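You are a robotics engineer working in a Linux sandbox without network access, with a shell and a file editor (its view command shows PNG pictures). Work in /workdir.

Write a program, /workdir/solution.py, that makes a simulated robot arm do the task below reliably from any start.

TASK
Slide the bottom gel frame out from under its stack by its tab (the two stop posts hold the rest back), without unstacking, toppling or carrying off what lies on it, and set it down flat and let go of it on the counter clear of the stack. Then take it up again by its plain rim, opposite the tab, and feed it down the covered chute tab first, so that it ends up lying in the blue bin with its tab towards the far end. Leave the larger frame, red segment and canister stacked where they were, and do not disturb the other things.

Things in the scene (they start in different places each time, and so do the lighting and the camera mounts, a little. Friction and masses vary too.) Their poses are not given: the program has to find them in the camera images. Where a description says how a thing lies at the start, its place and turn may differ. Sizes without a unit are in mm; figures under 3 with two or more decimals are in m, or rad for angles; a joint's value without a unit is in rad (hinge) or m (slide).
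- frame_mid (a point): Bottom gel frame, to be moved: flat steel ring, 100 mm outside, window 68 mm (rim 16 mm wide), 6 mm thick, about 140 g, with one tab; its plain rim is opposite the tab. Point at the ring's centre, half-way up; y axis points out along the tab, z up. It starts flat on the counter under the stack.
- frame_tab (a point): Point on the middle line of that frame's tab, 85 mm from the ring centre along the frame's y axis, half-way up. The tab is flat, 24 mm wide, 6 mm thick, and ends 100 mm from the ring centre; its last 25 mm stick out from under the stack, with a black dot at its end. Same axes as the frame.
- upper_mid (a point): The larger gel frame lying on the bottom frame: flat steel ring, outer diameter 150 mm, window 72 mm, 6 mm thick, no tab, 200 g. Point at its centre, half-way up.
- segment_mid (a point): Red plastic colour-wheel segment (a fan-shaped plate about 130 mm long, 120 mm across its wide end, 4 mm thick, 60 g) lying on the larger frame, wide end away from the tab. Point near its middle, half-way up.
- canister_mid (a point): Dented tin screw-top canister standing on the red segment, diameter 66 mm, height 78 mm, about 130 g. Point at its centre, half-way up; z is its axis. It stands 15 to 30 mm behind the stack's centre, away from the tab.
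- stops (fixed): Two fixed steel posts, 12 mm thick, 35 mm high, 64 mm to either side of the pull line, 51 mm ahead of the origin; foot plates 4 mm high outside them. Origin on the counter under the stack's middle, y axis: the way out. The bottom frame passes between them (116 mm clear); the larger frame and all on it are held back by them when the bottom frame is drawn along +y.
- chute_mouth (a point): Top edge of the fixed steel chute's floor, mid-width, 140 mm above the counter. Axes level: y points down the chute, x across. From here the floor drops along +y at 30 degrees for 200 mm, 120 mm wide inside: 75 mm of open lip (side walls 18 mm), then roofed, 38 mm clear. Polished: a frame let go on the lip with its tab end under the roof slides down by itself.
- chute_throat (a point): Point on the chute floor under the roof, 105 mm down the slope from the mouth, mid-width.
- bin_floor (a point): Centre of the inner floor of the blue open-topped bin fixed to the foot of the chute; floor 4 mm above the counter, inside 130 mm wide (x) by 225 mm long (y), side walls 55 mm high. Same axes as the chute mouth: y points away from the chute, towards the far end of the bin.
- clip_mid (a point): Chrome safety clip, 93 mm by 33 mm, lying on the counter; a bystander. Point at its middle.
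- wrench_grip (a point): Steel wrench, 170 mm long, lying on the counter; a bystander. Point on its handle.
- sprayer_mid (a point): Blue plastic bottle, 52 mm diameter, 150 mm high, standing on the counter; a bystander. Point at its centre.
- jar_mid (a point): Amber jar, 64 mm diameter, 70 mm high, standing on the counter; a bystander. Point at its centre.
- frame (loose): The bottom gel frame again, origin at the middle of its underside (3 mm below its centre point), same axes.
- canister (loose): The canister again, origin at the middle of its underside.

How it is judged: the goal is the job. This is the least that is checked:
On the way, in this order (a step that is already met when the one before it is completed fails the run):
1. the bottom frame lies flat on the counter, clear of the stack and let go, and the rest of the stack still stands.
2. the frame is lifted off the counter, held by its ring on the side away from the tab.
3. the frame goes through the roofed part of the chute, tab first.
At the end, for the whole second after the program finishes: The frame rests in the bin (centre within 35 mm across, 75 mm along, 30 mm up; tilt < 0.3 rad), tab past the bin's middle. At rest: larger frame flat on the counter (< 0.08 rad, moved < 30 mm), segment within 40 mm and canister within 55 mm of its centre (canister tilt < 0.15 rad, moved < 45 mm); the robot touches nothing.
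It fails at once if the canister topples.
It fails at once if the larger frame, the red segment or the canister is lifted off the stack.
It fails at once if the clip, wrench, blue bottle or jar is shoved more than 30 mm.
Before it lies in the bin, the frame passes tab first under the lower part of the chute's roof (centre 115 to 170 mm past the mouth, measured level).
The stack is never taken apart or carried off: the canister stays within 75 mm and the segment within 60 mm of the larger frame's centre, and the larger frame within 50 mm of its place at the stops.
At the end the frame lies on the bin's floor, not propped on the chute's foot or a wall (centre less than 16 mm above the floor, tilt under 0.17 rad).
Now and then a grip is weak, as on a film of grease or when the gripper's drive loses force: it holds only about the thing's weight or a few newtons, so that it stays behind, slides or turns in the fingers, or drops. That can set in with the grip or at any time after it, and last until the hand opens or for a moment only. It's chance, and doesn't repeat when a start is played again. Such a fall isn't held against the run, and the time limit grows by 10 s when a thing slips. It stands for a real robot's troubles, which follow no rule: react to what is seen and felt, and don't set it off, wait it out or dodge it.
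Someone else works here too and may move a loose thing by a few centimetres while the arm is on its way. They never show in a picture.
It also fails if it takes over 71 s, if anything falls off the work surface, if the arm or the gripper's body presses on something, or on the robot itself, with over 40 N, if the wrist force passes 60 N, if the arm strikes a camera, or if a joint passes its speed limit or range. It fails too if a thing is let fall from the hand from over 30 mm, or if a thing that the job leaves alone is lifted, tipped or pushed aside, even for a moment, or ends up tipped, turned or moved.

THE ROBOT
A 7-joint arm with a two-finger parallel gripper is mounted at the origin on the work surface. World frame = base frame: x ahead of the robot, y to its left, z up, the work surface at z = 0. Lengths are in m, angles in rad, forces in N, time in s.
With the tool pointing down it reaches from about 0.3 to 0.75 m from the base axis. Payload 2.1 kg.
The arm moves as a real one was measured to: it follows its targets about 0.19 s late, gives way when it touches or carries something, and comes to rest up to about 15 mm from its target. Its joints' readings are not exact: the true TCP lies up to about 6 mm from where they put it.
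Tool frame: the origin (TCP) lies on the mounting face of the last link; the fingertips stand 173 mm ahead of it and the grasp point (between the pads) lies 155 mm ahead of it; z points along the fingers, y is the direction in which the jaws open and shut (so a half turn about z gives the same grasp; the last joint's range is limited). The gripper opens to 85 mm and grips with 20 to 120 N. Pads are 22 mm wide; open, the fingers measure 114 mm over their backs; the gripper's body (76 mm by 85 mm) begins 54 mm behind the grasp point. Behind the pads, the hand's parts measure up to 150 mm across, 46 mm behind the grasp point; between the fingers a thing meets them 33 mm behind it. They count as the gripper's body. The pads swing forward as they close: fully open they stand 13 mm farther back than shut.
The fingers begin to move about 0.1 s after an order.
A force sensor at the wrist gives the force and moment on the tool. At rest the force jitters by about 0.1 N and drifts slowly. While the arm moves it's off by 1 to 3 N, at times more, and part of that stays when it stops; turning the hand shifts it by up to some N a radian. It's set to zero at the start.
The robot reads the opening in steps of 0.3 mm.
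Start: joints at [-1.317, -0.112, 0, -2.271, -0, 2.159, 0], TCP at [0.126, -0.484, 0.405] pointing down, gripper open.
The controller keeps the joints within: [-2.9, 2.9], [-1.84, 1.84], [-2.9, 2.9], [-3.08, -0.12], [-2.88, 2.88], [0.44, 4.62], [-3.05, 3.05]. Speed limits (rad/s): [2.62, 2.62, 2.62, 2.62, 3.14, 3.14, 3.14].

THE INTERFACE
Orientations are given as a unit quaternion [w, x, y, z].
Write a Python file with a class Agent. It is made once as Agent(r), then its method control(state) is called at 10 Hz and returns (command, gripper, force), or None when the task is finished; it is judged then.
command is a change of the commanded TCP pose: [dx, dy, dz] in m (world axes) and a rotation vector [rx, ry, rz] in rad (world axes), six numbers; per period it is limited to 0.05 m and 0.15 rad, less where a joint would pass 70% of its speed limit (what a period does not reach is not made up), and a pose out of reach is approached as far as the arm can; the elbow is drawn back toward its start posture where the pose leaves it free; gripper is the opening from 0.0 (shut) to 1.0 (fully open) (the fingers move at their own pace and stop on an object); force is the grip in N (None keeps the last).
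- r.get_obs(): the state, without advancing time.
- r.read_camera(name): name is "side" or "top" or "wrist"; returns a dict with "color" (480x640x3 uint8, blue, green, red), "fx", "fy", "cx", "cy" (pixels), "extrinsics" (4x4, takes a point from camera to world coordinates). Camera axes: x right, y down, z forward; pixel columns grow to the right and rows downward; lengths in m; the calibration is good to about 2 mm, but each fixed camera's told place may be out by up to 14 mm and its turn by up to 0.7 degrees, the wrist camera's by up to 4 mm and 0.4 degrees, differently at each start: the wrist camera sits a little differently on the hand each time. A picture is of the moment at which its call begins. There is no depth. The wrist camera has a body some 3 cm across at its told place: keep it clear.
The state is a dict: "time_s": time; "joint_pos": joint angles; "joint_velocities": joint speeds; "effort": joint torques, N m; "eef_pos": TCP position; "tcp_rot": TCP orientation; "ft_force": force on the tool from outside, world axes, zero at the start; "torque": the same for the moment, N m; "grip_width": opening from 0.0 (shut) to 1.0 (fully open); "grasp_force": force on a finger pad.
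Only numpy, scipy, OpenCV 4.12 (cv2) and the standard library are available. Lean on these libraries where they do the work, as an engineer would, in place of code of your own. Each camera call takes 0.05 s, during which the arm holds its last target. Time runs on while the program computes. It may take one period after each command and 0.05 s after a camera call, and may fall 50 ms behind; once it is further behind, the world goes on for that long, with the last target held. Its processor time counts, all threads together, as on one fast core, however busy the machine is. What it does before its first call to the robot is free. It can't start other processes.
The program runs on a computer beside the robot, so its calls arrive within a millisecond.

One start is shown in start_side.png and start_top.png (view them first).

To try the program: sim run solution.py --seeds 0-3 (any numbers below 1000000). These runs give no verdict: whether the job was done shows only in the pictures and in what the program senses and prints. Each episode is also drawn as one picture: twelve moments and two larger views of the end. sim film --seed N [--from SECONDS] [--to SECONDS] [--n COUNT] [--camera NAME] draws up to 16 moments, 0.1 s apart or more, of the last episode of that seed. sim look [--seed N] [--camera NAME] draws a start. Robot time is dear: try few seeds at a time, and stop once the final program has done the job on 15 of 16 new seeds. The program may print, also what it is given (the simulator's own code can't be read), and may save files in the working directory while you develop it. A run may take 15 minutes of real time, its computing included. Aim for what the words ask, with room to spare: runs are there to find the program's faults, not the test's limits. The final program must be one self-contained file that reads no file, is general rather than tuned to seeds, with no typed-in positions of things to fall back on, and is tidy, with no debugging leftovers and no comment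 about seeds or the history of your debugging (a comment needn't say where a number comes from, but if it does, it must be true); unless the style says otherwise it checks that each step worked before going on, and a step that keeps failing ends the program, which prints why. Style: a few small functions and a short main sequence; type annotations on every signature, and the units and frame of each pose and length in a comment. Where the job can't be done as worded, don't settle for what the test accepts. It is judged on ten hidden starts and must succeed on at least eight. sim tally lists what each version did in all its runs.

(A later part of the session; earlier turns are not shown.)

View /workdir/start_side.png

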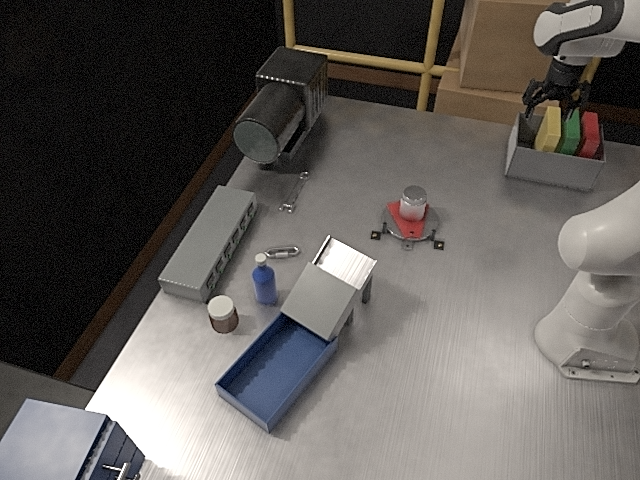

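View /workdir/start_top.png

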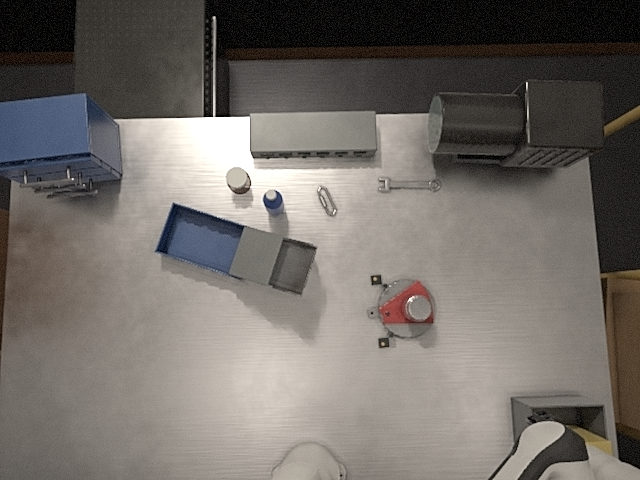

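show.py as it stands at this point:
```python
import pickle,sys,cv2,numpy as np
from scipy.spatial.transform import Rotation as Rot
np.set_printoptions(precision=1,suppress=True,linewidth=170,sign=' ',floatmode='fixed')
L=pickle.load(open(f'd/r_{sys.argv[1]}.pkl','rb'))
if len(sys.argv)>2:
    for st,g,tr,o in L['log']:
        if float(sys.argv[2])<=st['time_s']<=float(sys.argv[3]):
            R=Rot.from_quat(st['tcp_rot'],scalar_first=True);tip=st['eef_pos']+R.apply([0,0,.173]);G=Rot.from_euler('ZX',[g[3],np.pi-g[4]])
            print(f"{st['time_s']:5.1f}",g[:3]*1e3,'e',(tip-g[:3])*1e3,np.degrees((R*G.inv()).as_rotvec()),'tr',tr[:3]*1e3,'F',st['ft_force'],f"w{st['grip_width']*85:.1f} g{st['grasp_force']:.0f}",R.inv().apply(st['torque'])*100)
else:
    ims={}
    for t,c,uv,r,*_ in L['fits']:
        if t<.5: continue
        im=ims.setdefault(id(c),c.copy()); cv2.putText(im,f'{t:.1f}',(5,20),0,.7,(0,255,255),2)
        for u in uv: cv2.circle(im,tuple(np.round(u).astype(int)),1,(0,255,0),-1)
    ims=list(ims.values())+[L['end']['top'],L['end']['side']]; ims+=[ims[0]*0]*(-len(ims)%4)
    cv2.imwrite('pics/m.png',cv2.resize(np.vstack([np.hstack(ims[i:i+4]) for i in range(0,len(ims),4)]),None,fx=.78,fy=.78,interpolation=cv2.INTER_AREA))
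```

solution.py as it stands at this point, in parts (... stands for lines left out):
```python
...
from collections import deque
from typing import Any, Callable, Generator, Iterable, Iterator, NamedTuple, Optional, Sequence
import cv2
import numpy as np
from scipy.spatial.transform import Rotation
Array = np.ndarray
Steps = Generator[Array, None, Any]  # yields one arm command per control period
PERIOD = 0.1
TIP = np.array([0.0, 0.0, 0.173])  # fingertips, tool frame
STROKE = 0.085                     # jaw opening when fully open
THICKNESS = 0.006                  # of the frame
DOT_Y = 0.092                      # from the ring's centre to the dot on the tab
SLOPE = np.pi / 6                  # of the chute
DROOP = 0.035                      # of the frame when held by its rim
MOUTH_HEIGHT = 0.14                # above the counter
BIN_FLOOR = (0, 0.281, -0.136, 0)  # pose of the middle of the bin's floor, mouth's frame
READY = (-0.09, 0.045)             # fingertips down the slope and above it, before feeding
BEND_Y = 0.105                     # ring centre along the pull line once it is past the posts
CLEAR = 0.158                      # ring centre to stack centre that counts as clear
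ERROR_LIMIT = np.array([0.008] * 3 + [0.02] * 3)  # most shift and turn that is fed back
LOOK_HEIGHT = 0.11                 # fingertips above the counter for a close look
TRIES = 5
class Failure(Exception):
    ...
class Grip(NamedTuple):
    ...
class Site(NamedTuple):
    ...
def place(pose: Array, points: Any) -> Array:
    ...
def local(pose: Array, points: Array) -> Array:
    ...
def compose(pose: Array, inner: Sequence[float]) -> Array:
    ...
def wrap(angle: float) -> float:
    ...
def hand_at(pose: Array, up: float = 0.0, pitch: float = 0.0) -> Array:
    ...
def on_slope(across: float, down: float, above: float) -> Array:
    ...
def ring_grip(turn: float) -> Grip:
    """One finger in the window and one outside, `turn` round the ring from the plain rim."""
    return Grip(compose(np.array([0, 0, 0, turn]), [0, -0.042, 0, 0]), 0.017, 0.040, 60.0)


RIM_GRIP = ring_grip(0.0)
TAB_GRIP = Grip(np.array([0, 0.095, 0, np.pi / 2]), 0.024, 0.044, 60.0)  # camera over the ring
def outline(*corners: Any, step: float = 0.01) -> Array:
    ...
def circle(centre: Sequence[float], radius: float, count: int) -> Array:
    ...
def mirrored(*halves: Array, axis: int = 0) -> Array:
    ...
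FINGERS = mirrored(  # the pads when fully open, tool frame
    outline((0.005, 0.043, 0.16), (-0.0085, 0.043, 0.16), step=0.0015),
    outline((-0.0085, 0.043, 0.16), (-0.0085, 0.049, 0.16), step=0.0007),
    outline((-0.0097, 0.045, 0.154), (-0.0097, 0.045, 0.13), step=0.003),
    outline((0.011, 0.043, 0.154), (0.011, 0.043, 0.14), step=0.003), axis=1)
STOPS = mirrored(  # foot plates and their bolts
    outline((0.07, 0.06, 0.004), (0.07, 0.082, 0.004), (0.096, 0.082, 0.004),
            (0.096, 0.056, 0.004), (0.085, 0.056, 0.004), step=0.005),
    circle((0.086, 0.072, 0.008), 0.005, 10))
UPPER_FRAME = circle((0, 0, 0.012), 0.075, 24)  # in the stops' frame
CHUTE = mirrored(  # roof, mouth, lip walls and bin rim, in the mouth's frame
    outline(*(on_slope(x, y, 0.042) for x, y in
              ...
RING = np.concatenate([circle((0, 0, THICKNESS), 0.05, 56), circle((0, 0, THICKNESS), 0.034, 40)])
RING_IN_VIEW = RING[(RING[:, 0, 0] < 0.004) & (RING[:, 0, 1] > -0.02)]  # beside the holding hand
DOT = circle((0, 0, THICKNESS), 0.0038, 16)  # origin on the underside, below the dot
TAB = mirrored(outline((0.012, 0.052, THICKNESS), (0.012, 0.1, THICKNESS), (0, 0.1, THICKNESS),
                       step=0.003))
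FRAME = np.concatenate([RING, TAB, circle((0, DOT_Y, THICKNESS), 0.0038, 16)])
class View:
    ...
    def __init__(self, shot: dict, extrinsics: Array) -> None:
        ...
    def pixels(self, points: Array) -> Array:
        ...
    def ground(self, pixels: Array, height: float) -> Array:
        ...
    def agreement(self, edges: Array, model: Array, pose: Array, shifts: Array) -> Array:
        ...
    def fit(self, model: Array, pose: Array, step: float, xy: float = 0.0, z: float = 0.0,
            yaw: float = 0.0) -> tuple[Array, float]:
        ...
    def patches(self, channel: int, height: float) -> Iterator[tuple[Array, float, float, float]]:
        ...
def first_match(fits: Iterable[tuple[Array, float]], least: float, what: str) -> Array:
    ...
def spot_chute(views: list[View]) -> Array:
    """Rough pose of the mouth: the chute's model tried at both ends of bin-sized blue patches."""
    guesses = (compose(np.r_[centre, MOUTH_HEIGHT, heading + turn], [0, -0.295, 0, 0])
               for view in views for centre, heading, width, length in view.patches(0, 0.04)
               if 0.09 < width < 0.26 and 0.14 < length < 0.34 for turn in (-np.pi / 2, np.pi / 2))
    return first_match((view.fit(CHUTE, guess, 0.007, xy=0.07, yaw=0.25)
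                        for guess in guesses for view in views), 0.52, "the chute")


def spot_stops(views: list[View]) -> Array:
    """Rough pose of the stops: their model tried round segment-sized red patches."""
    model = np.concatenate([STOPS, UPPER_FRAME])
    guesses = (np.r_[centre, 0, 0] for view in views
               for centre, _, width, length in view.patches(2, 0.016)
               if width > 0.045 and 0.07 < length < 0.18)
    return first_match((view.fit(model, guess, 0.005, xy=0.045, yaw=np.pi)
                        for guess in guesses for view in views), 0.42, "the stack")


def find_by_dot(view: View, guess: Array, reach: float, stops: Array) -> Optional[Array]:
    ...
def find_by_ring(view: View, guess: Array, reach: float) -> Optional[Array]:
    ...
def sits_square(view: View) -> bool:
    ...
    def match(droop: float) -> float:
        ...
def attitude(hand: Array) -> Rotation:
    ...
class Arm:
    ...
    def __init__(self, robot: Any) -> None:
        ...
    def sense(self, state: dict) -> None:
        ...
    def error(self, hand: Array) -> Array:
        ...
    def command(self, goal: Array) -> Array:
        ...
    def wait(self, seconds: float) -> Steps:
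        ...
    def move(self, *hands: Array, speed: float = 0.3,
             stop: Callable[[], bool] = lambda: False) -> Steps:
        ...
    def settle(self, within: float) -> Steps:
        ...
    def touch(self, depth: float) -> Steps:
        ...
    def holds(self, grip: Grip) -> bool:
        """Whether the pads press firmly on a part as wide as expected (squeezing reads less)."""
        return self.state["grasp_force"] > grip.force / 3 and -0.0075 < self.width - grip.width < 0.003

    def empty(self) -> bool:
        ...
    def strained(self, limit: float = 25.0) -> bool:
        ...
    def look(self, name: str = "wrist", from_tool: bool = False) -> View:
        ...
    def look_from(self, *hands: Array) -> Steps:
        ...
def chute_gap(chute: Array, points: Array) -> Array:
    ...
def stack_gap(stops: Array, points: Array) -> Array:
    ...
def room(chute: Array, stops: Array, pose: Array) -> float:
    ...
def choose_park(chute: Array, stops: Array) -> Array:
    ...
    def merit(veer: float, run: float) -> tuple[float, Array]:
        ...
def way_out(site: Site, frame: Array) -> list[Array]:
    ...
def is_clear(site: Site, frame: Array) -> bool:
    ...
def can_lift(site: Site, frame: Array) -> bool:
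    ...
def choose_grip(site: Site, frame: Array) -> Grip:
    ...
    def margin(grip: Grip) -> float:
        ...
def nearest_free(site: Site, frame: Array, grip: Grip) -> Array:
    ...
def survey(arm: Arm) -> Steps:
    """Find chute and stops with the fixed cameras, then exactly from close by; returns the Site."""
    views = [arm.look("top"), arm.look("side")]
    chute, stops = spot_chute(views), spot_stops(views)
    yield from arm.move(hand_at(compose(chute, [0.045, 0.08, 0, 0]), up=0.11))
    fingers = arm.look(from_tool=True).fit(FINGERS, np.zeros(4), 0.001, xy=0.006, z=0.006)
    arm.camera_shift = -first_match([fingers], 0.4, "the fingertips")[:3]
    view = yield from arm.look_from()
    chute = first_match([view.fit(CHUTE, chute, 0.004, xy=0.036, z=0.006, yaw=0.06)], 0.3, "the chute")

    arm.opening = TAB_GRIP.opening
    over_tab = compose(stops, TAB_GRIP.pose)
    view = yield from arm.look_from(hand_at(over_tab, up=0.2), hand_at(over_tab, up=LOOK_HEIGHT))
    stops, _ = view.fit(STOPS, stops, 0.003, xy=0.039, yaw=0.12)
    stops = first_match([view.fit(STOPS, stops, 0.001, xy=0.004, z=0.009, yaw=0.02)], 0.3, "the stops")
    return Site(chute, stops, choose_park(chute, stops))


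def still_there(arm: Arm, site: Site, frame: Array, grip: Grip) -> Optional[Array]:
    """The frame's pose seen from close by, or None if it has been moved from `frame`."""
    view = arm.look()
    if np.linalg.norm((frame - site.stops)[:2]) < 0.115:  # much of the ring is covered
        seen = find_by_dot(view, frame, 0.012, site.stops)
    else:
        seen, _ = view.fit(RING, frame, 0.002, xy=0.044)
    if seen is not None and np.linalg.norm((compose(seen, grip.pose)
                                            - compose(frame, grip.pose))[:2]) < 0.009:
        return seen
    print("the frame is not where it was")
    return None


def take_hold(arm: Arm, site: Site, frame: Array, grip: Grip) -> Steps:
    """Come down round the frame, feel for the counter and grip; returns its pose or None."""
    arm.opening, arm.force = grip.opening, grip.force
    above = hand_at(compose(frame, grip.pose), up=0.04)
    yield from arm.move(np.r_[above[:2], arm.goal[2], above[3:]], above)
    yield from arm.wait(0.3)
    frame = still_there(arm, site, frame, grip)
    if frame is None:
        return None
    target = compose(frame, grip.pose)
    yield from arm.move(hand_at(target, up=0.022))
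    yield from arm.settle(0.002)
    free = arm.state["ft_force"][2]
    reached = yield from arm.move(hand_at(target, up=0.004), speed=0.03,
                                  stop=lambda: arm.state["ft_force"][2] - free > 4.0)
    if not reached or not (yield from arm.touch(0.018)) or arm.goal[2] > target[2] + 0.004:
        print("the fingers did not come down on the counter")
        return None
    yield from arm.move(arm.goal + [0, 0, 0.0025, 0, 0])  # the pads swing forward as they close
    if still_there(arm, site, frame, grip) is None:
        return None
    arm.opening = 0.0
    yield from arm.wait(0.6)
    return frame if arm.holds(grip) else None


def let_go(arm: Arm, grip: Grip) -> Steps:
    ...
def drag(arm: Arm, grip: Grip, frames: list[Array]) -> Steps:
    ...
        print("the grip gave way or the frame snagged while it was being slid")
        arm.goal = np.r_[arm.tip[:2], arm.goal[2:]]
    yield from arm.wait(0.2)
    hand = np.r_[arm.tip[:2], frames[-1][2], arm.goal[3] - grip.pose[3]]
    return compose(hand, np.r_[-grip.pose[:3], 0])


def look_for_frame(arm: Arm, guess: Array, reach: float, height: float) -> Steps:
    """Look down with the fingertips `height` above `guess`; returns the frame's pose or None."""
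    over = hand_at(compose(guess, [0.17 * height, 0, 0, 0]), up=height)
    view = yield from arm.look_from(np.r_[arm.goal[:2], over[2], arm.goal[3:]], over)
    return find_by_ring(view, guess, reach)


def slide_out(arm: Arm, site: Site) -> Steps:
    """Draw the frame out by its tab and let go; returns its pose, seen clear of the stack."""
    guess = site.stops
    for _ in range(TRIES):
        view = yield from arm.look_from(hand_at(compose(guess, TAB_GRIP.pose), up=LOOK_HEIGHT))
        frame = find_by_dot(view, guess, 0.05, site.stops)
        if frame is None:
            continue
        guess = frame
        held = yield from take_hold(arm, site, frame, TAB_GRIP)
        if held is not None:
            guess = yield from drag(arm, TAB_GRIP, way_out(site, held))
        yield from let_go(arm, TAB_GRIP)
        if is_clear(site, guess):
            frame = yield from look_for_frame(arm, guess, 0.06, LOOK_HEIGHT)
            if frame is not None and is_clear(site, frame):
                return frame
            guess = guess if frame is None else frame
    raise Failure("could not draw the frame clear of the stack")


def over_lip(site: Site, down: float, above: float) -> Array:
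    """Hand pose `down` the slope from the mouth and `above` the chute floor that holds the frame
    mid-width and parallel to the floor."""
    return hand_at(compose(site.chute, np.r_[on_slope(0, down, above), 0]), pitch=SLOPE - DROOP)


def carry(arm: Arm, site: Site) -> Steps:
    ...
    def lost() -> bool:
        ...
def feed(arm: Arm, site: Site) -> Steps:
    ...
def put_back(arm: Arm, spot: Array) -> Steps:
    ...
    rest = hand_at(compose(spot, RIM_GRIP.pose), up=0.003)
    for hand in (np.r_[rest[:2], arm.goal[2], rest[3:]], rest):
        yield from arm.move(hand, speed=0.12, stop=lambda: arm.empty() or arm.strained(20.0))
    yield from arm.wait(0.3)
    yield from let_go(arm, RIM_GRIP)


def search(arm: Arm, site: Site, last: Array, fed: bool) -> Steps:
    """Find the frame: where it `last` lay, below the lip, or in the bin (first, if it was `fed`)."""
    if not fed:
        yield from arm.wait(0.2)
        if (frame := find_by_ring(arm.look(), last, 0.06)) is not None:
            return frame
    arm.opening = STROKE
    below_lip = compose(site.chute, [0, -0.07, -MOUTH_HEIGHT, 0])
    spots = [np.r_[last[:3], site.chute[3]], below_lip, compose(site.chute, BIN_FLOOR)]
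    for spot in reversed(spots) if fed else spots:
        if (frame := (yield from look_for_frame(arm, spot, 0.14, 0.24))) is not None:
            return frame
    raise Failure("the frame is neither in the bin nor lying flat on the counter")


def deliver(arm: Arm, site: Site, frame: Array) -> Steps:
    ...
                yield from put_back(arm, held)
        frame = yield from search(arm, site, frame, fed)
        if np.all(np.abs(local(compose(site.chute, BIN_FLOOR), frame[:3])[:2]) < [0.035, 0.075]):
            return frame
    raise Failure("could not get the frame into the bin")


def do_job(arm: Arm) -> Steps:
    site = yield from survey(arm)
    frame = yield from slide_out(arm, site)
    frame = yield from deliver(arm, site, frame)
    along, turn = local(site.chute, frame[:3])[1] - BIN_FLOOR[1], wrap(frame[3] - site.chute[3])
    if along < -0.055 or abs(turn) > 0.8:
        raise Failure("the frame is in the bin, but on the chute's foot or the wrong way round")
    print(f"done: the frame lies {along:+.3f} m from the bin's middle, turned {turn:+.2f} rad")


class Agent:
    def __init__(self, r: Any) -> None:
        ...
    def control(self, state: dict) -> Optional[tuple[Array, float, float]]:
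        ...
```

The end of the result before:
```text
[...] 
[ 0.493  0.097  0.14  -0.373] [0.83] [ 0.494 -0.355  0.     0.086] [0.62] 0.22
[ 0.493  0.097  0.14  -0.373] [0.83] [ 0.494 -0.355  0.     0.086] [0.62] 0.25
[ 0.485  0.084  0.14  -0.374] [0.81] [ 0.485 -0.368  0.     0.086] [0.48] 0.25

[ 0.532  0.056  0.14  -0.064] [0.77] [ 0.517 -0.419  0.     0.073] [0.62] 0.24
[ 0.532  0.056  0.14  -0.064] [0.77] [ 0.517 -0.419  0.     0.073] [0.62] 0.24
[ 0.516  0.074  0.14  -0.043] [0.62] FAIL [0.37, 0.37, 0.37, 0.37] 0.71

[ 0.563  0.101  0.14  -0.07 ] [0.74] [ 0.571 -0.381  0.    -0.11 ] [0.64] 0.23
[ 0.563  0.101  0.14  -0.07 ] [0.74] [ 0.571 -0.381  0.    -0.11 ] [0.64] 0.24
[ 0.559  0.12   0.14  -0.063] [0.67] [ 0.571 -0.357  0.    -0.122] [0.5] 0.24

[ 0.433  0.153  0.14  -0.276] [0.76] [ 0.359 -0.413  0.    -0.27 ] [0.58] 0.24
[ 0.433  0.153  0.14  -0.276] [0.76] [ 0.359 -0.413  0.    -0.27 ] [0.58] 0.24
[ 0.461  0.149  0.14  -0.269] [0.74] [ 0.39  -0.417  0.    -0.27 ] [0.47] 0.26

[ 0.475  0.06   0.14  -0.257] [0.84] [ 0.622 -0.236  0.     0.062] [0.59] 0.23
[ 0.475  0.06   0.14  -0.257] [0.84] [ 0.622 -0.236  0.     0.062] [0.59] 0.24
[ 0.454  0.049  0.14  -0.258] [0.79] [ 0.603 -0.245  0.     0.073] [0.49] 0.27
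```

```bash
cd /workdir; sed -i 's/0.42, "the stack"/0.38, "the stack"/; s/0.52, "the chute"/0.5, "the chute"/; s/xy=0.036, z=0.006, yaw=0.06)\], 0.3,/xy=0.048, z=0.006, yaw=0.08)], 0.4,/; s/0.003, xy=0.039, yaw=0.12/0.003, xy=0.048, yaw=0.12/; s/yaw=0.02)\], 0.3, "the stops"/yaw=0.02)], 0.45, "the stops"/' solution.py
mk(){ (cat solution.py hooks.py; sed "s/COND/$2/;s/DUR/$3/;s/GAP/$4/" fault.py) > $1.py; }
mk ff "w<.018 and a.goal[4]>.45 and a.tip[2]<.175" 0.4 0.005
mk fg "w<.018 and a.goal[4]>.3" 0.4 0.005
sim run ff.py --seeds 13-13| grep -v inhand; sim run fg.py --seeds 14-16| grep -v inhand
```

```text
seed 13: ran (37.0 s, 0.3 s of it while the program computed)
  peaks (forces smoothed over 0.04 s; joint_speed as a share of its limit): {'wrist_N': 7.51, 'joint_speed': 0.63}
  printed:
       11.1 touch True [ 0.6087 -0.1537 -0.0002]
       24.6 touch True [ 0.5669 -0.1356  0.0004]
    FAULT at 31.1083 [0.4563 0.0152 0.1709]
    done: the frame lies -0.003 m from the bin's middle, turned +0.18 rad
      maxF 7.4 at 11.0583
    FINGERS:0.93 CHUTE:0.81 STOPS:0.85 STOPS:0.86 DOT:0.96 DOT:0.97 DOT:0.97 RING:0.66 FRAME:0.69 RING:0.56 RING:0.46 RING:0.92 FRAME:0.93
    record 65761
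seed 13 drawn, picture: /workdir/pics/film_39_13.png
1 run
seed 14: ran (62.48 s, 0.23 s of it while the program computed)
  peaks (forces smoothed over 0.04 s; joint_speed as a share of its limit): {'wrist_N': 10.76, 'joint_speed': 0.64}
  printed:
       11.6 touch True [ 0.5506 -0.2137 -0.0004]
       24.4 touch True [ 0.5074 -0.1767  0.0002]
    the grip gave way while the frame was being carried
       31.0 touch True [ 0.5091 -0.1799  0.0002]
    the grip gave way while the frame was being carried
       37.5 touch True [ 0.5121 -0.1835  0.0002]
    FAULT at 41.975 [ 0.4844 -0.1246  0.2253]
    the grip gave way while the frame was being carried
       48.4 touch True [ 0.4707 -0.1294 -0.0002]
       57.5 touch True [0.4557 0.0058 0.1434]
    done: the frame lies -0.021 m from the bin's middle, turned +0.24 rad
      maxF 13.1 at 48.375
    FINGERS:0.93 CHUTE:0.72 STOPS:0.87 STOPS:0.88 DOT:0.95 DOT:0.95 DOT:0.95 RING:0.65 FRAME:0.62 RING:0.47 RING:0.38 RING:0.55 FRAME:0.55 RING:0.45 RING:0.42 RING:0.57 FRAME:0.56 RING:0.44 RING:0.38 RING:0.64 FRAME:0.58 RING:0.43 RING:0.35 RING:0.91 FRAME:0.82
    record 66921
seed 15: ran (72.38 s, 0.48 s of it while the program computed)
  peaks (forces smoothed over 0.04 s; joint_speed as a share of its limit): {'wrist_N': 14.5, 'joint_speed': 0.55}
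  printed:
       10.8 touch True [ 0.4434 -0.1513 -0.0006]
    the grip gave way or the frame snagged while it was being slid
       21.0 touch True [ 0.3877 -0.0015 -0.0008]
       30.4 touch True [ 0.4122 -0.106  -0.0002]
    the grip gave way while the frame was being carried
       37.0 touch True [ 0.4131 -0.1038 -0.0002]
    FAULT at 41.3333 [ 0.4507 -0.0565  0.2292]
    the grip gave way while the frame was being carried
       49.9 touch True [ 0.5504 -0.0412  0.0003]
       58.6 touch True [ 0.5043 -0.0374  0.0001]
       67.3 touch True [0.5264 0.0724 0.1442]
    done: the frame lies +0.008 m from the bin's middle, turned +0.38 rad
      maxF 16.5 at 30.4333
    FINGERS:0.90 CHUTE:0.77 STOPS:0.85 STOPS:0.85 DOT:0.95 DOT:0.96 DOT:0.97 DOT:0.95 136:0.58 RING:0.45 RING:0.39 RING:0.69 FRAME:0.65 RING:0.53 RING:0.40 RING:0.62 FRAME:0.60 RING:0.55 RING:0.39 RING:0.13 FRAME:0.18 RING:0.37 FRAME:0.32 RING:0.71 FRAME:0.62 RING:0.51 RING:0.38 RING:0.64 FRAME:0.60 RING:0.58 RING:0.48 RING:0.91 FRAME:0.82
    record 67222
seed 16: ran (61.4 s, 0.4 s of it while the program computed)
  peaks (forces smoothed over 0.04 s; joint_speed as a share of its limit): {'wrist_N': 12.82, 'joint_speed': 0.59}
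  printed:
       11.3 touch True [ 0.4994 -0.3506 -0.0003]
       24.1 touch True [ 0.5005 -0.2822  0.0004]
    FAULT at 28.7583 [ 0.5047 -0.1312  0.2249]
    the grip gave way while the frame was being carried
    the frame is not where it was
       41.4 touch True [ 0.4993 -0.0554  0.0001]
    the grip gave way while the frame was being carried
       47.8 touch True [ 0.5039 -0.052   0.    ]
       56.3 touch True [0.5223 0.1169 0.1415]
    done: the frame lies +0.003 m from the bin's middle, turned +0.09 rad
      maxF 7.9 at 11.7083
    FINGERS:0.93 CHUTE:0.79 STOPS:0.86 STOPS:0.86 DOT:0.94 DOT:0.95 DOT:0.94 RING:0.65 FRAME:0.62 RING:0.55 RING:0.43 RING:0.05 FRAME:0.09 RING:0.13 FRAME:0.18 RING:0.65 FRAME:0.63 RING:0.53 RING:0.66 FRAME:0.56 RING:0.57 RING:0.44 RING:0.61 FRAME:0.56 RING:0.56 RING:0.44 RING:0.91 FRAME:0.91
    record 66916
seed 14 drawn, picture: /workdir/pics/film_42_14.png
seed 15 drawn, picture: /workdir/pics/film_42_15.png
seed 16 drawn, picture: /workdir/pics/film_42_16.png
3 run
```

```bash
cd /workdir; cat > wk.py <<'E'
import pickle,sys,numpy as np
for k in sys.argv[1:]:
    L=pickle.load(open(f'd/r_{k}.pkl','rb'));print(k);cur=[]
    for st,g,tr,o in L['log']:
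        if o==0: cur.append((st['time_s'],st['grasp_force'],st['grip_width']*85,g[2]*1e3))
        elif cur:
            c=np.array(cur[4:]);b=c[c[:,1]<40]
            print(f"  grip {cur[0][0]:.1f}-{cur[-1][0]:.1f}",' '.join(f'[{t:.1f} {f:.0f}N w{w:.1f} z{z:.0f}]' for t,f,w,z in b[:7]));cur=[]
E
python3 wk.py 66921 67222 66916 4333; python3 - <<'E'
import pickle
print('\n'.join(pickle.load(open('/workdir/d/r_66916.pkl','rb'))['txt'][11:]))
E
python3 show.py 67222
```

View /workdir/pics/m.png

```text
66921
  grip 11.9-16.8 
  grip 24.8-27.3 [25.7 16N w14.4 z24] [25.8 15N w14.4 z24] [25.9 0N w5.7 z24] [26.0 0N w0.0 z22] [26.1 0N w0.0 z22] [26.2 0N w0.0 z22] [26.3 0N w0.0 z22]
  grip 31.3-33.8 [31.8 34N w13.8 z3] [31.9 31N w13.8 z4] [32.0 31N w13.8 z9] [32.1 31N w13.8 z16] [32.2 30N w13.8 z24] [32.3 30N w13.8 z31] [32.4 0N w11.4 z36]
  grip 37.9-43.0 [42.2 0N w17.7 z224] [42.3 0N w17.7 z224] [42.4 0N w17.7 z224] [42.5 0N w17.7 z224] [42.6 0N w4.2 z224] [42.7 0N w0.0 z224] [42.8 0N w0.0 z224]
  grip 48.7-57.5 
67222
  grip 11.2-15.3 [15.1 10N w23.7 z2] [15.2 9N w23.7 z2] [15.3 8N w23.7 z2]
  grip 21.3-22.8 
  grip 30.8-33.4 [31.3 39N w13.5 z2] [31.4 35N w13.8 z4] [31.5 35N w13.8 z9] [31.6 35N w13.8 z16] [31.7 34N w13.8 z24] [31.8 34N w13.8 z31] [31.9 16N w13.8 z36]
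  grip 37.3-42.3 [41.5 0N w17.7 z224] [41.6 0N w17.7 z224] [41.7 0N w17.7 z224] [41.8 0N w17.7 z224] [41.9 0N w4.2 z224] [42.0 0N w0.0 z224] [42.1 0N w0.0 z224]
  grip 50.2-51.9 
  grip 59.0-67.3 
66916
  grip 11.6-16.5 
  grip 24.5-29.8 [29.0 0N w17.7 z223] [29.1 0N w17.7 z223] [29.2 0N w17.7 z223] [29.3 0N w17.7 z223] [29.4 0N w4.2 z223] [29.5 0N w0.0 z223] [29.6 0N w0.0 z223]
  grip 41.7-44.2 [42.2 31N w13.8 z3] [42.3 29N w14.1 z4] [42.4 29N w14.1 z9] [42.5 29N w14.1 z16] [42.6 28N w14.1 z24] [42.7 28N w14.1 z31] [42.8 17N w14.1 z36]
  grip 48.2-56.3 
4333
  grip 11.5-12.4 [12.2 19N w23.1 z2] [12.3 10N w23.4 z2] [12.4 10N w23.7 z2]
  grip 18.0-22.5 
  grip 30.2-32.7 [31.3 0N w11.1 z36] [31.4 0N w0.0 z36] [31.5 0N w0.0 z36] [31.6 0N w0.0 z36] [31.7 0N w0.0 z36] [31.8 0N w0.0 z36] [31.9 0N w0.0 z38]
  grip 36.6-44.0 [43.1 0N w18.0 z175] [43.2 0N w18.0 z170] [43.3 0N w18.0 z164] [43.4 0N w18.0 z160] [43.5 0N w4.5 z156] [43.6 0N w0.0 z153] [43.7 0N w0.0 z152]
  grip 54.5-71.3 
   30.0 fit RING [ 0.4465 -0.3059  0.      0.012 ] 0.05 d [-56.5 -63.    0.    0. ]
   30.0 fit FRAME [ 0.444  -0.3089  0.      2.8942] 0.09 d [-2.5 -3.   0.  18.1]
   32.0 fit RING [ 0.4197 -0.3612  0.     -0.3103] 0.13 d [ -83.3 -118.3    0.     0. ]
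   32.0 fit FRAME [ 0.4182 -0.3617  0.     -1.5349] 0.18 d [-1.5 -0.5  0.   3.7]
   34.3 fit RING [ 0.5174 -0.0215 -0.0007 -0.3103] 0.65 d [ 18.2 -68.6   0.    0. ]
   34.3 fit FRAME [ 0.5174 -0.0215 -0.0007 -0.2277] 0.63 d [0. 0. 0. 0.]
   36.6 fit RING [ 0.5102 -0.0155 -0.0007 -0.2277] 0.53 d [-7.2  6.   0.   0. ]
   38.2 fit RING [ 0.5114 -0.0185 -0.0007 -0.2277] 0.66 d [-6.  3.  0.  0.]
   38.2 fit FRAME [ 0.5099 -0.0165 -0.0007 -0.2528] 0.56 d [ -1.5   2.    0.  -13.3]
   39.5 fit RING [ 0.5104 -0.015  -0.0007 -0.2528] 0.57 d [0.5 1.5 0.  0. ]
   41.6 fit RING [ 0.5099 -0.0143 -0.0007 -0.2528] 0.44 d [-0.5  0.8  0.   0. ]
   44.4 fit RING [ 0.5159 -0.0115 -0.0007 -0.2528] 0.61 d [6. 5. 0. 0.]
   44.4 fit FRAME [ 0.5159 -0.012  -0.0007 -0.2679] 0.56 d [ 0.  -0.5  0.   8.5]
   45.8 fit RING [ 0.5162 -0.0115 -0.0007 -0.2679] 0.56 d [0.2 0.5 0.  0. ]
   48.0 fit RING [ 0.5162 -0.011  -0.0007 -0.2679] 0.44 d [0.  0.5 0.  0. ]
   59.8 fit RING [ 0.6134  0.382   0.0033 -0.3103] 0.91 d [7.  0.7 0.  0. ]
   59.8 fit FRAME [ 0.6139  0.382   0.0033 -0.2218] 0.91 d [0.5 0.  0.  0. ]
```

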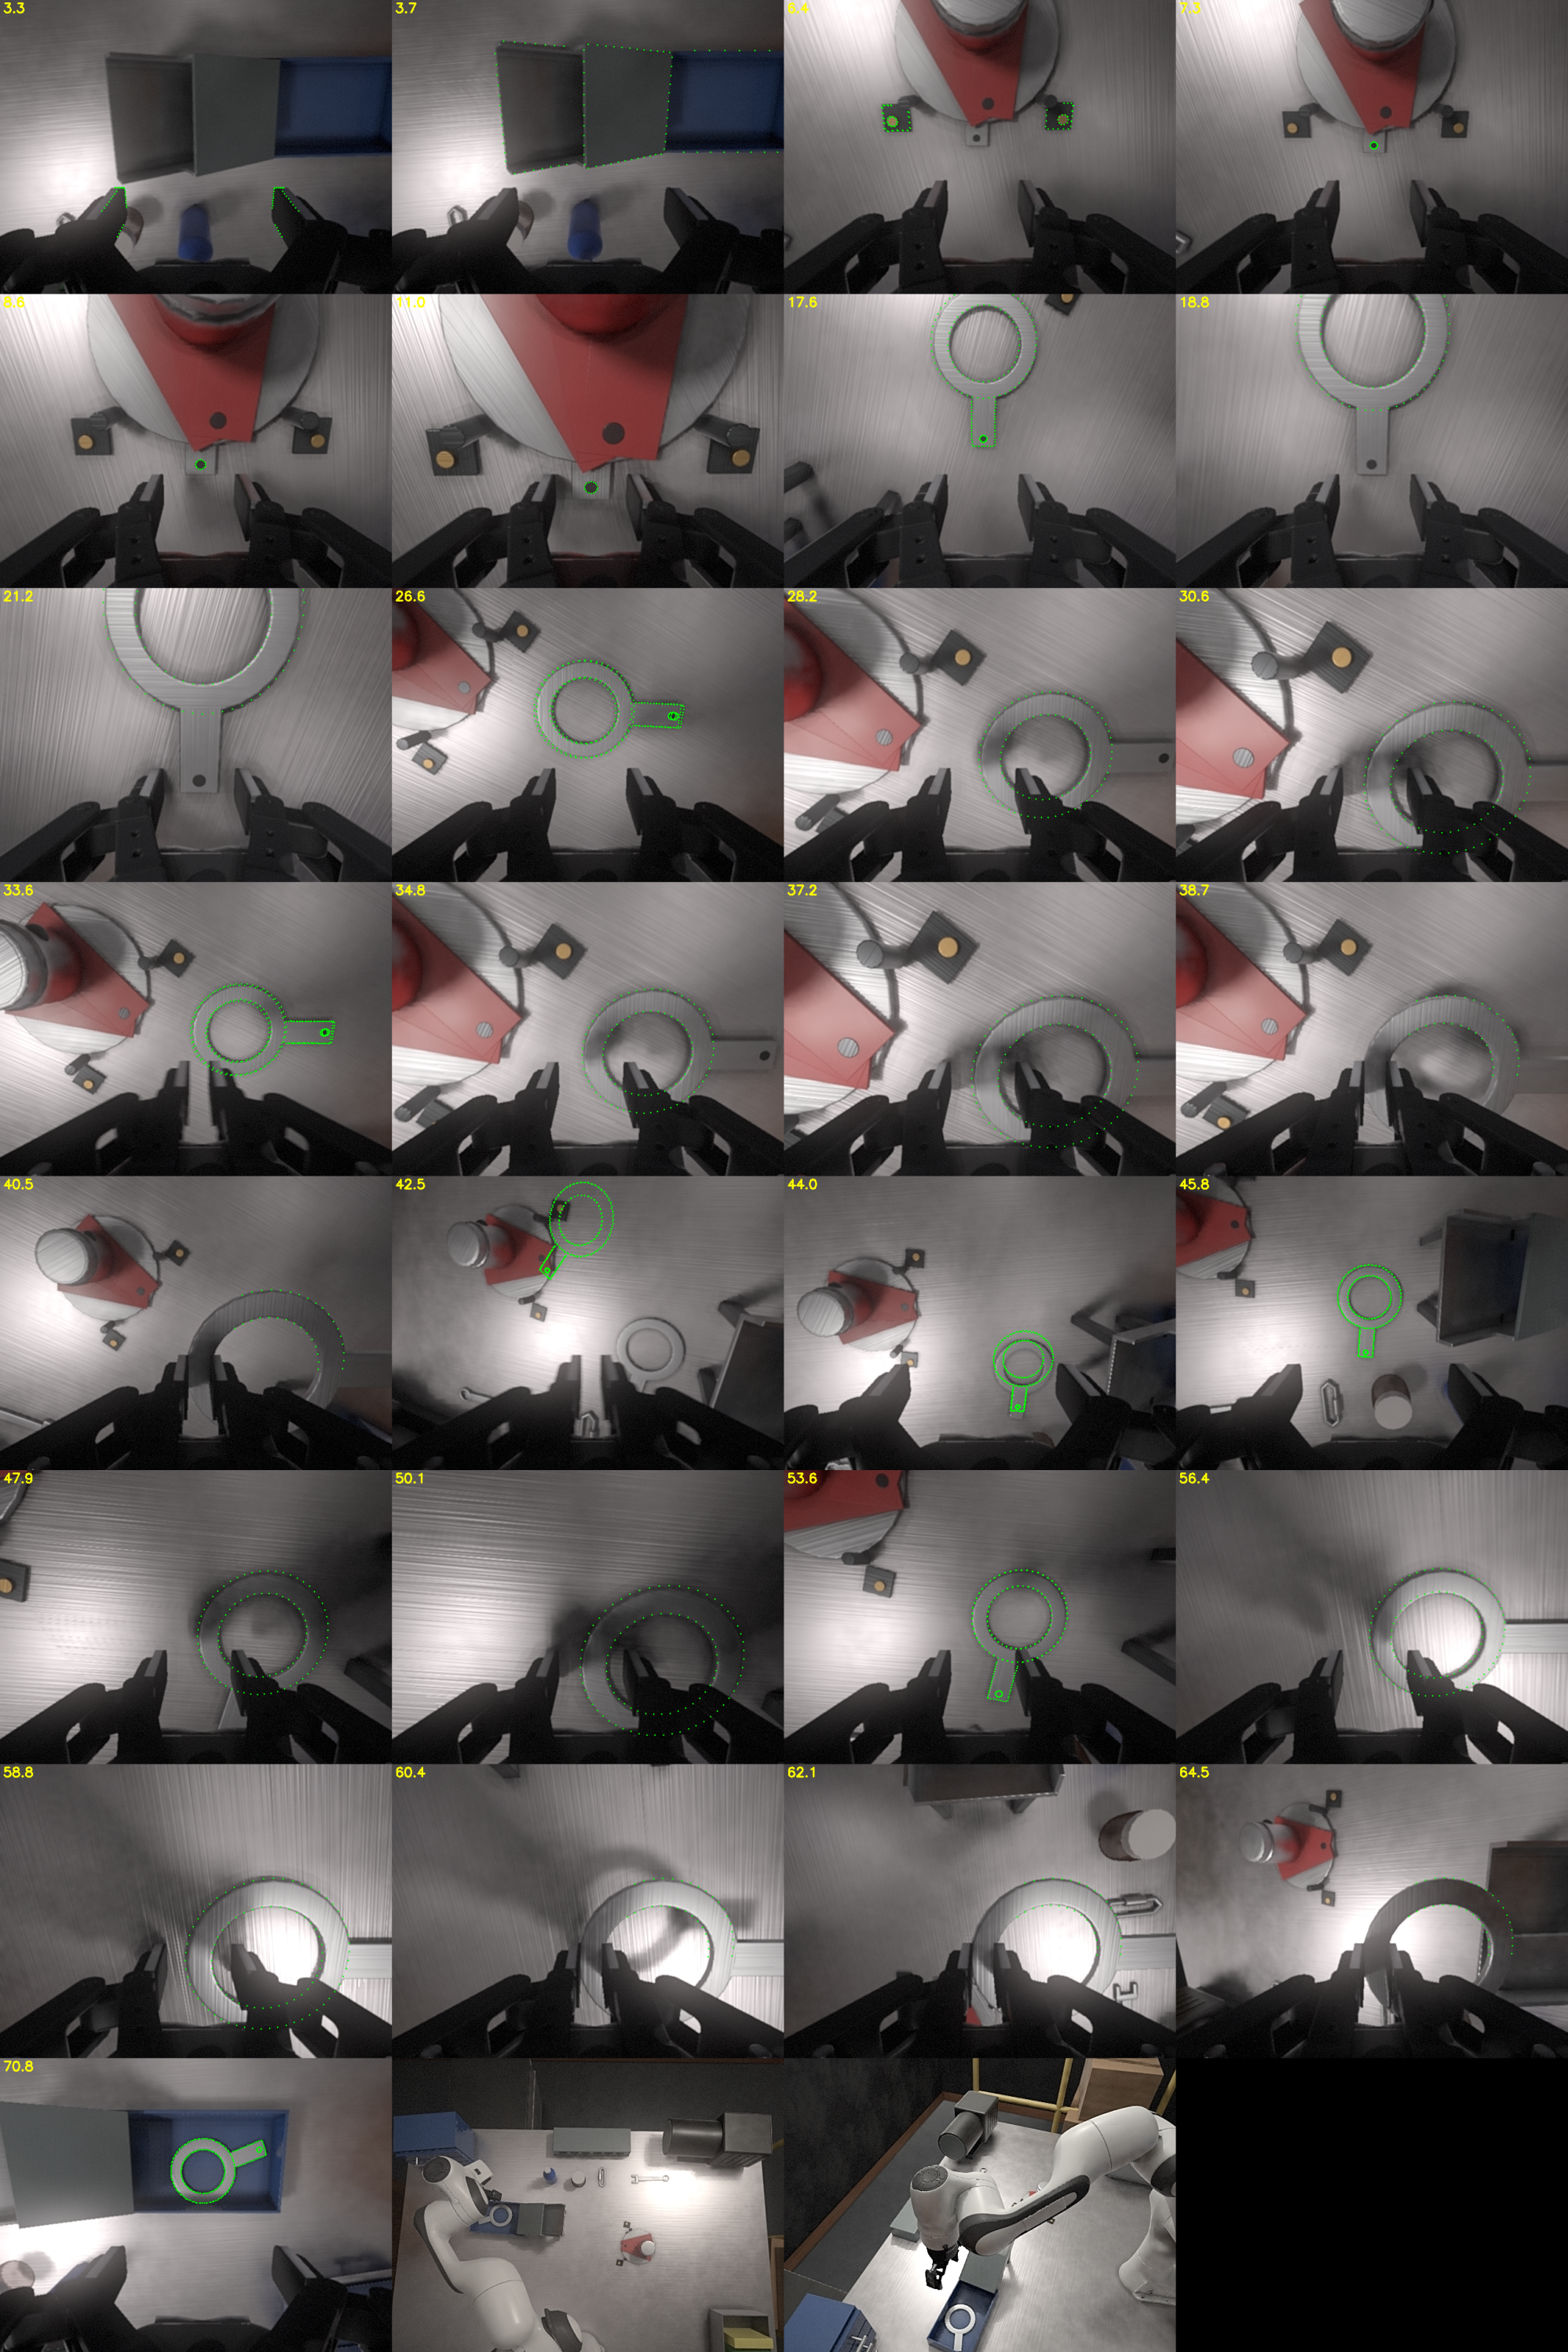

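```bash
cd /workdir; python3 - <<'E'
s=open('solution.py').read()
s=s.replace('''        return self.state["grasp_force"] > grip.force / 3 and -0.0075 < self.width - grip.width < 0.003
''','''        firm = self.state["grasp_force"] > 0.7 * grip.force
        return firm and -0.0075 < self.width - grip.width < 0.003
''')
a=s.index('def still_there(');b=s.index('def take_hold(')
s=s[:a]+'''def still_there(arm: Arm, site: Site, frame: Array, within: float) -> Optional[Array]:
    """The frame's pose seen from close by, or None if it is not `within` of the pose `frame`."""
    if np.linalg.norm((frame - site.stops)[:2]) < 0.115:  # much of the ring is covered
        seen = find_by_dot(arm.look(), frame, within, site.stops)
    else:
        seen, _ = arm.look().fit(RING, frame, 0.002, xy=0.044)
    if seen is None or np.linalg.norm((seen - frame)[:2]) > within:
        print("the frame is not where it was")
        return None
    return seen


'''+s[b:]
s=s.replace("frame = still_there(arm, site, frame, grip)","frame = still_there(arm, site, frame, 0.015)").replace("if still_there(arm, site, frame, grip) is None","if still_there(arm, site, frame, 0.009) is None")
a=s.index('def drag(');b=s.index('def look_for_frame(')
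s=s[:a]+'''def below_hand(arm: Arm, site: Site, grip: Grip) -> Array:
    """Pose of a frame on the counter straight below where `grip` would now hold it."""
    hand = np.r_[arm.tip[:2], site.stops[2], arm.goal[3] - grip.pose[3]]
    return compose(hand, np.r_[-grip.pose[:3], 0])


def drag(arm: Arm, grip: Grip, frames: list[Array]) -> Steps:
    """Slide the held frame along the counter through poses, as far as the grip lasts."""
    path = [hand_at(compose(frame, grip.pose)) for frame in frames]
    if not (yield from arm.move(*(np.r_[hand[:2], arm.goal[2], hand[3:]] for hand in path),
                                speed=0.05, stop=lambda: arm.strained() or not arm.holds(grip))):
        print("the grip gave way or the frame snagged while it was being slid")
        arm.goal = np.r_[arm.tip[:2], arm.goal[2:]]
    yield from arm.wait(0.2)


'''+s[b:]
a=s.index('def slide_out(');b=s.index('def over_lip(')
s=s[:a]+'''def slide_out(arm: Arm, site: Site) -> Steps:
    """Draw the frame out by its tab and let go; returns its pose, seen clear of the stack."""
    frame = site.stops
    for _ in range(TRIES):
        view = yield from arm.look_from(hand_at(compose(frame, TAB_GRIP.pose), up=LOOK_HEIGHT))
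        seen = find_by_dot(view, frame, 0.05, site.stops)
        frame = frame if seen is None else seen
        if seen is not None and not is_clear(site, frame):
            if (held := (yield from take_hold(arm, site, frame, TAB_GRIP))) is not None:
                yield from drag(arm, TAB_GRIP, way_out(site, held))
                frame = below_hand(arm, site, TAB_GRIP)
            yield from let_go(arm, TAB_GRIP)
        if is_clear(site, frame):
            seen = yield from look_for_frame(arm, frame, LOOK_HEIGHT)
            if seen is not None and is_clear(site, seen):
                return seen
            frame = frame if seen is None else seen
    raise Failure("could not draw the frame clear of the stack")


'''+s[b:]
s=s.replace("def look_for_frame(arm: Arm, guess: Array, reach: float, height: float)","def look_for_frame(arm: Arm, guess: Array, height: float)").replace("    return find_by_ring(view, guess, reach)","    return find_by_ring(view, guess, 0.6 * height)")
a=s.index('def search(');b=s.index('def do_job(')
s=s[:a]+'''def search(arm: Arm, site: Site, grip: Grip, fed: bool) -> Steps:
    """Find the frame: below the hand, below the lip or in the bin (there first if it was `fed`)."""
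    here = below_hand(arm, site, grip)
    if not fed:
        yield from arm.wait(0.2)
        if (frame := find_by_ring(arm.look(), here, 0.6 * arm.goal[2])) is not None:
            return frame
    arm.opening = STROKE
    in_bin, below_lip = (compose(site.chute, p) for p in (BIN_FLOOR, (0, -0.07, -MOUTH_HEIGHT, 0)))
    for spot in (in_bin, below_lip, site.park) if fed else (here, below_lip, site.park, in_bin):
        if (frame := (yield from look_for_frame(arm, spot, 0.24))) is not None:
            return frame
    raise Failure("the frame is neither in the bin nor lying flat on the counter")


def deliver(arm: Arm, site: Site, frame: Array) -> Steps:
    """Take the frame by its plain rim and send it down the chute, starting over after a slip;
    returns its pose in the bin. A frame that lies awkwardly is first slid into the open."""
    for _ in range(TRIES):
        grip, fed = choose_grip(site, frame), False
        held = yield from take_hold(arm, site, frame, grip)
        if held is not None and not (grip is RIM_GRIP and can_lift(site, held)):
            yield from drag(arm, grip, [nearest_free(site, held, grip)])
        if held is None or grip is not RIM_GRIP or not arm.holds(grip):
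            yield from let_go(arm, grip)
        else:
            spot = below_hand(arm, site, grip)
            fed = (yield from carry(arm, site)) and (yield from feed(arm, site))
            if not fed:
                yield from put_back(arm, spot)
        frame = yield from search(arm, site, grip, fed)
        if np.all(np.abs(local(compose(site.chute, BIN_FLOOR), frame[:3])[:2]) < [0.035, 0.075]):
            return frame
    raise Failure("could not get the frame into the bin")


'''+s[b:]
s=s.replace("TRIES = 5","TRIES = 6")
open('solution.py','w').write(s)
E
cat > t5.py <<'E'
import pickle,glob
from solution import *
for f in sorted(glob.glob('d/r_*')):
    L=pickle.load(open(f,'rb'));D=[x for x in L['fits'] if len(x)>6 and x[6]=='DOT']
    t,c,uv,r,k,*_=D[1];T=np.eye(4);T[:3,:3]=k[2];T[:3,3]=k[3];v=View(dict(color=c,fx=k[0][0],fy=k[0][1],cx=k[1][0],cy=k[1][1]),T)
    s=cv2.GaussianBlur(c,(0,0),1).astype(float)+5;m=s[...,2]/s[...,:2].max(2)>1.25;m[290:]=0
    P=local(r[0],v.ground(np.argwhere(m)[:,::-1],r[0][2]+.016))*1e3+[0,92,0]
    q=(abs(P[:,0])>11)&(abs(P[:,0])<32);print(f,P[abs(P[:,0])<32,1].max().round(1),P[q,1].max().round(1))
E
python3 t5.py
(sed 's/0.017, 0.040, 60.0)/0.017, 0.040, 25.0)/' solution.py; cat hooks.py) > dev.py; sim run dev.py --seeds 17-18
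```

```text
d/r_4031.pkl 72.3 72.3
d/r_4053.pkl 97.4 97.4
d/r_4333.pkl 72.4 71.0
d/r_4465.pkl 75.6 75.6
d/r_4649.pkl 72.5 72.5
d/r_4660.pkl 76.0 70.2
d/r_4920.pkl 76.5 76.5
d/r_4938.pkl 72.3 72.3
d/r_4957.pkl 75.3 75.3
d/r_5128.pkl 77.8 71.6
d/r_5328.pkl 75.9 75.0
d/r_5626.pkl 77.8 73.2
d/r_5715.pkl 71.4 65.7
d/r_5989.pkl 76.5 76.5
d/r_65761.pkl 72.4 72.4
d/r_66916.pkl 77.8 70.1
d/r_66921.pkl 75.3 75.3
d/r_67222.pkl 78.7 72.0
seed 17: ran (37.83 s, 0.33 s of it while the program computed)
  peaks (forces smoothed over 0.04 s; joint_speed as a share of its limit): {'wrist_N': 9.6, 'joint_speed': 0.6}
  printed:
       11.3 touch True [ 0.4755 -0.306  -0.0004]
       23.4 touch True [ 0.4793 -0.2601  0.0003]
       25.1 inhand True 0.55 0.45 w 14.1
       26.9 inhand True 0.75 0.52 w 14.1
       29.1 inhand True 0.63 0.5 w 14.1
       32.8 touch True [0.5081 0.1365 0.142 ]
    done: the frame lies -0.005 m from the bin's middle, turned +0.40 rad
      maxF 9.1 at 11.75
    FINGERS:0.86 CHUTE:0.71 STOPS:0.89 STOPS:0.90 DOT:0.95 DOT:0.93 DOT:0.93 RING:0.66 FRAME:0.68 RING:0.49 RING:0.41 RING:0.87 FRAME:0.87
    record 68337
seed 18: ran (37.03 s, 0.23 s of it while the program computed)
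  peaks (forces smoothed over 0.04 s; joint_speed as a share of its limit): {'wrist_N': 9.54, 'joint_speed': 0.58}
  printed:
       10.7 touch True [ 0.4843 -0.2958 -0.0003]
       23.3 touch True [ 0.4877 -0.2503  0.0004]
       25.0 inhand True 0.6 0.4 w 14.1
       26.8 inhand True 0.78 0.47 w 14.1
       28.7 inhand True 0.71 0.6 w 14.1
       32.0 touch True [0.4529 0.0555 0.1421]
    done: the frame lies +0.001 m from the bin's middle, turned -0.01 rad
      maxF 7.1 at 10.8333
    FINGERS:0.91 CHUTE:0.74 STOPS:0.83 STOPS:0.87 DOT:0.95 DOT:0.95 DOT:0.95 RING:0.64 FRAME:0.67 RING:0.57 RING:0.37 RING:0.91 FRAME:0.92
    record 68369
seed 17 drawn, picture: /workdir/pics/film_44_17.png
seed 18 drawn, picture: /workdir/pics/film_44_18.png
2 run
```

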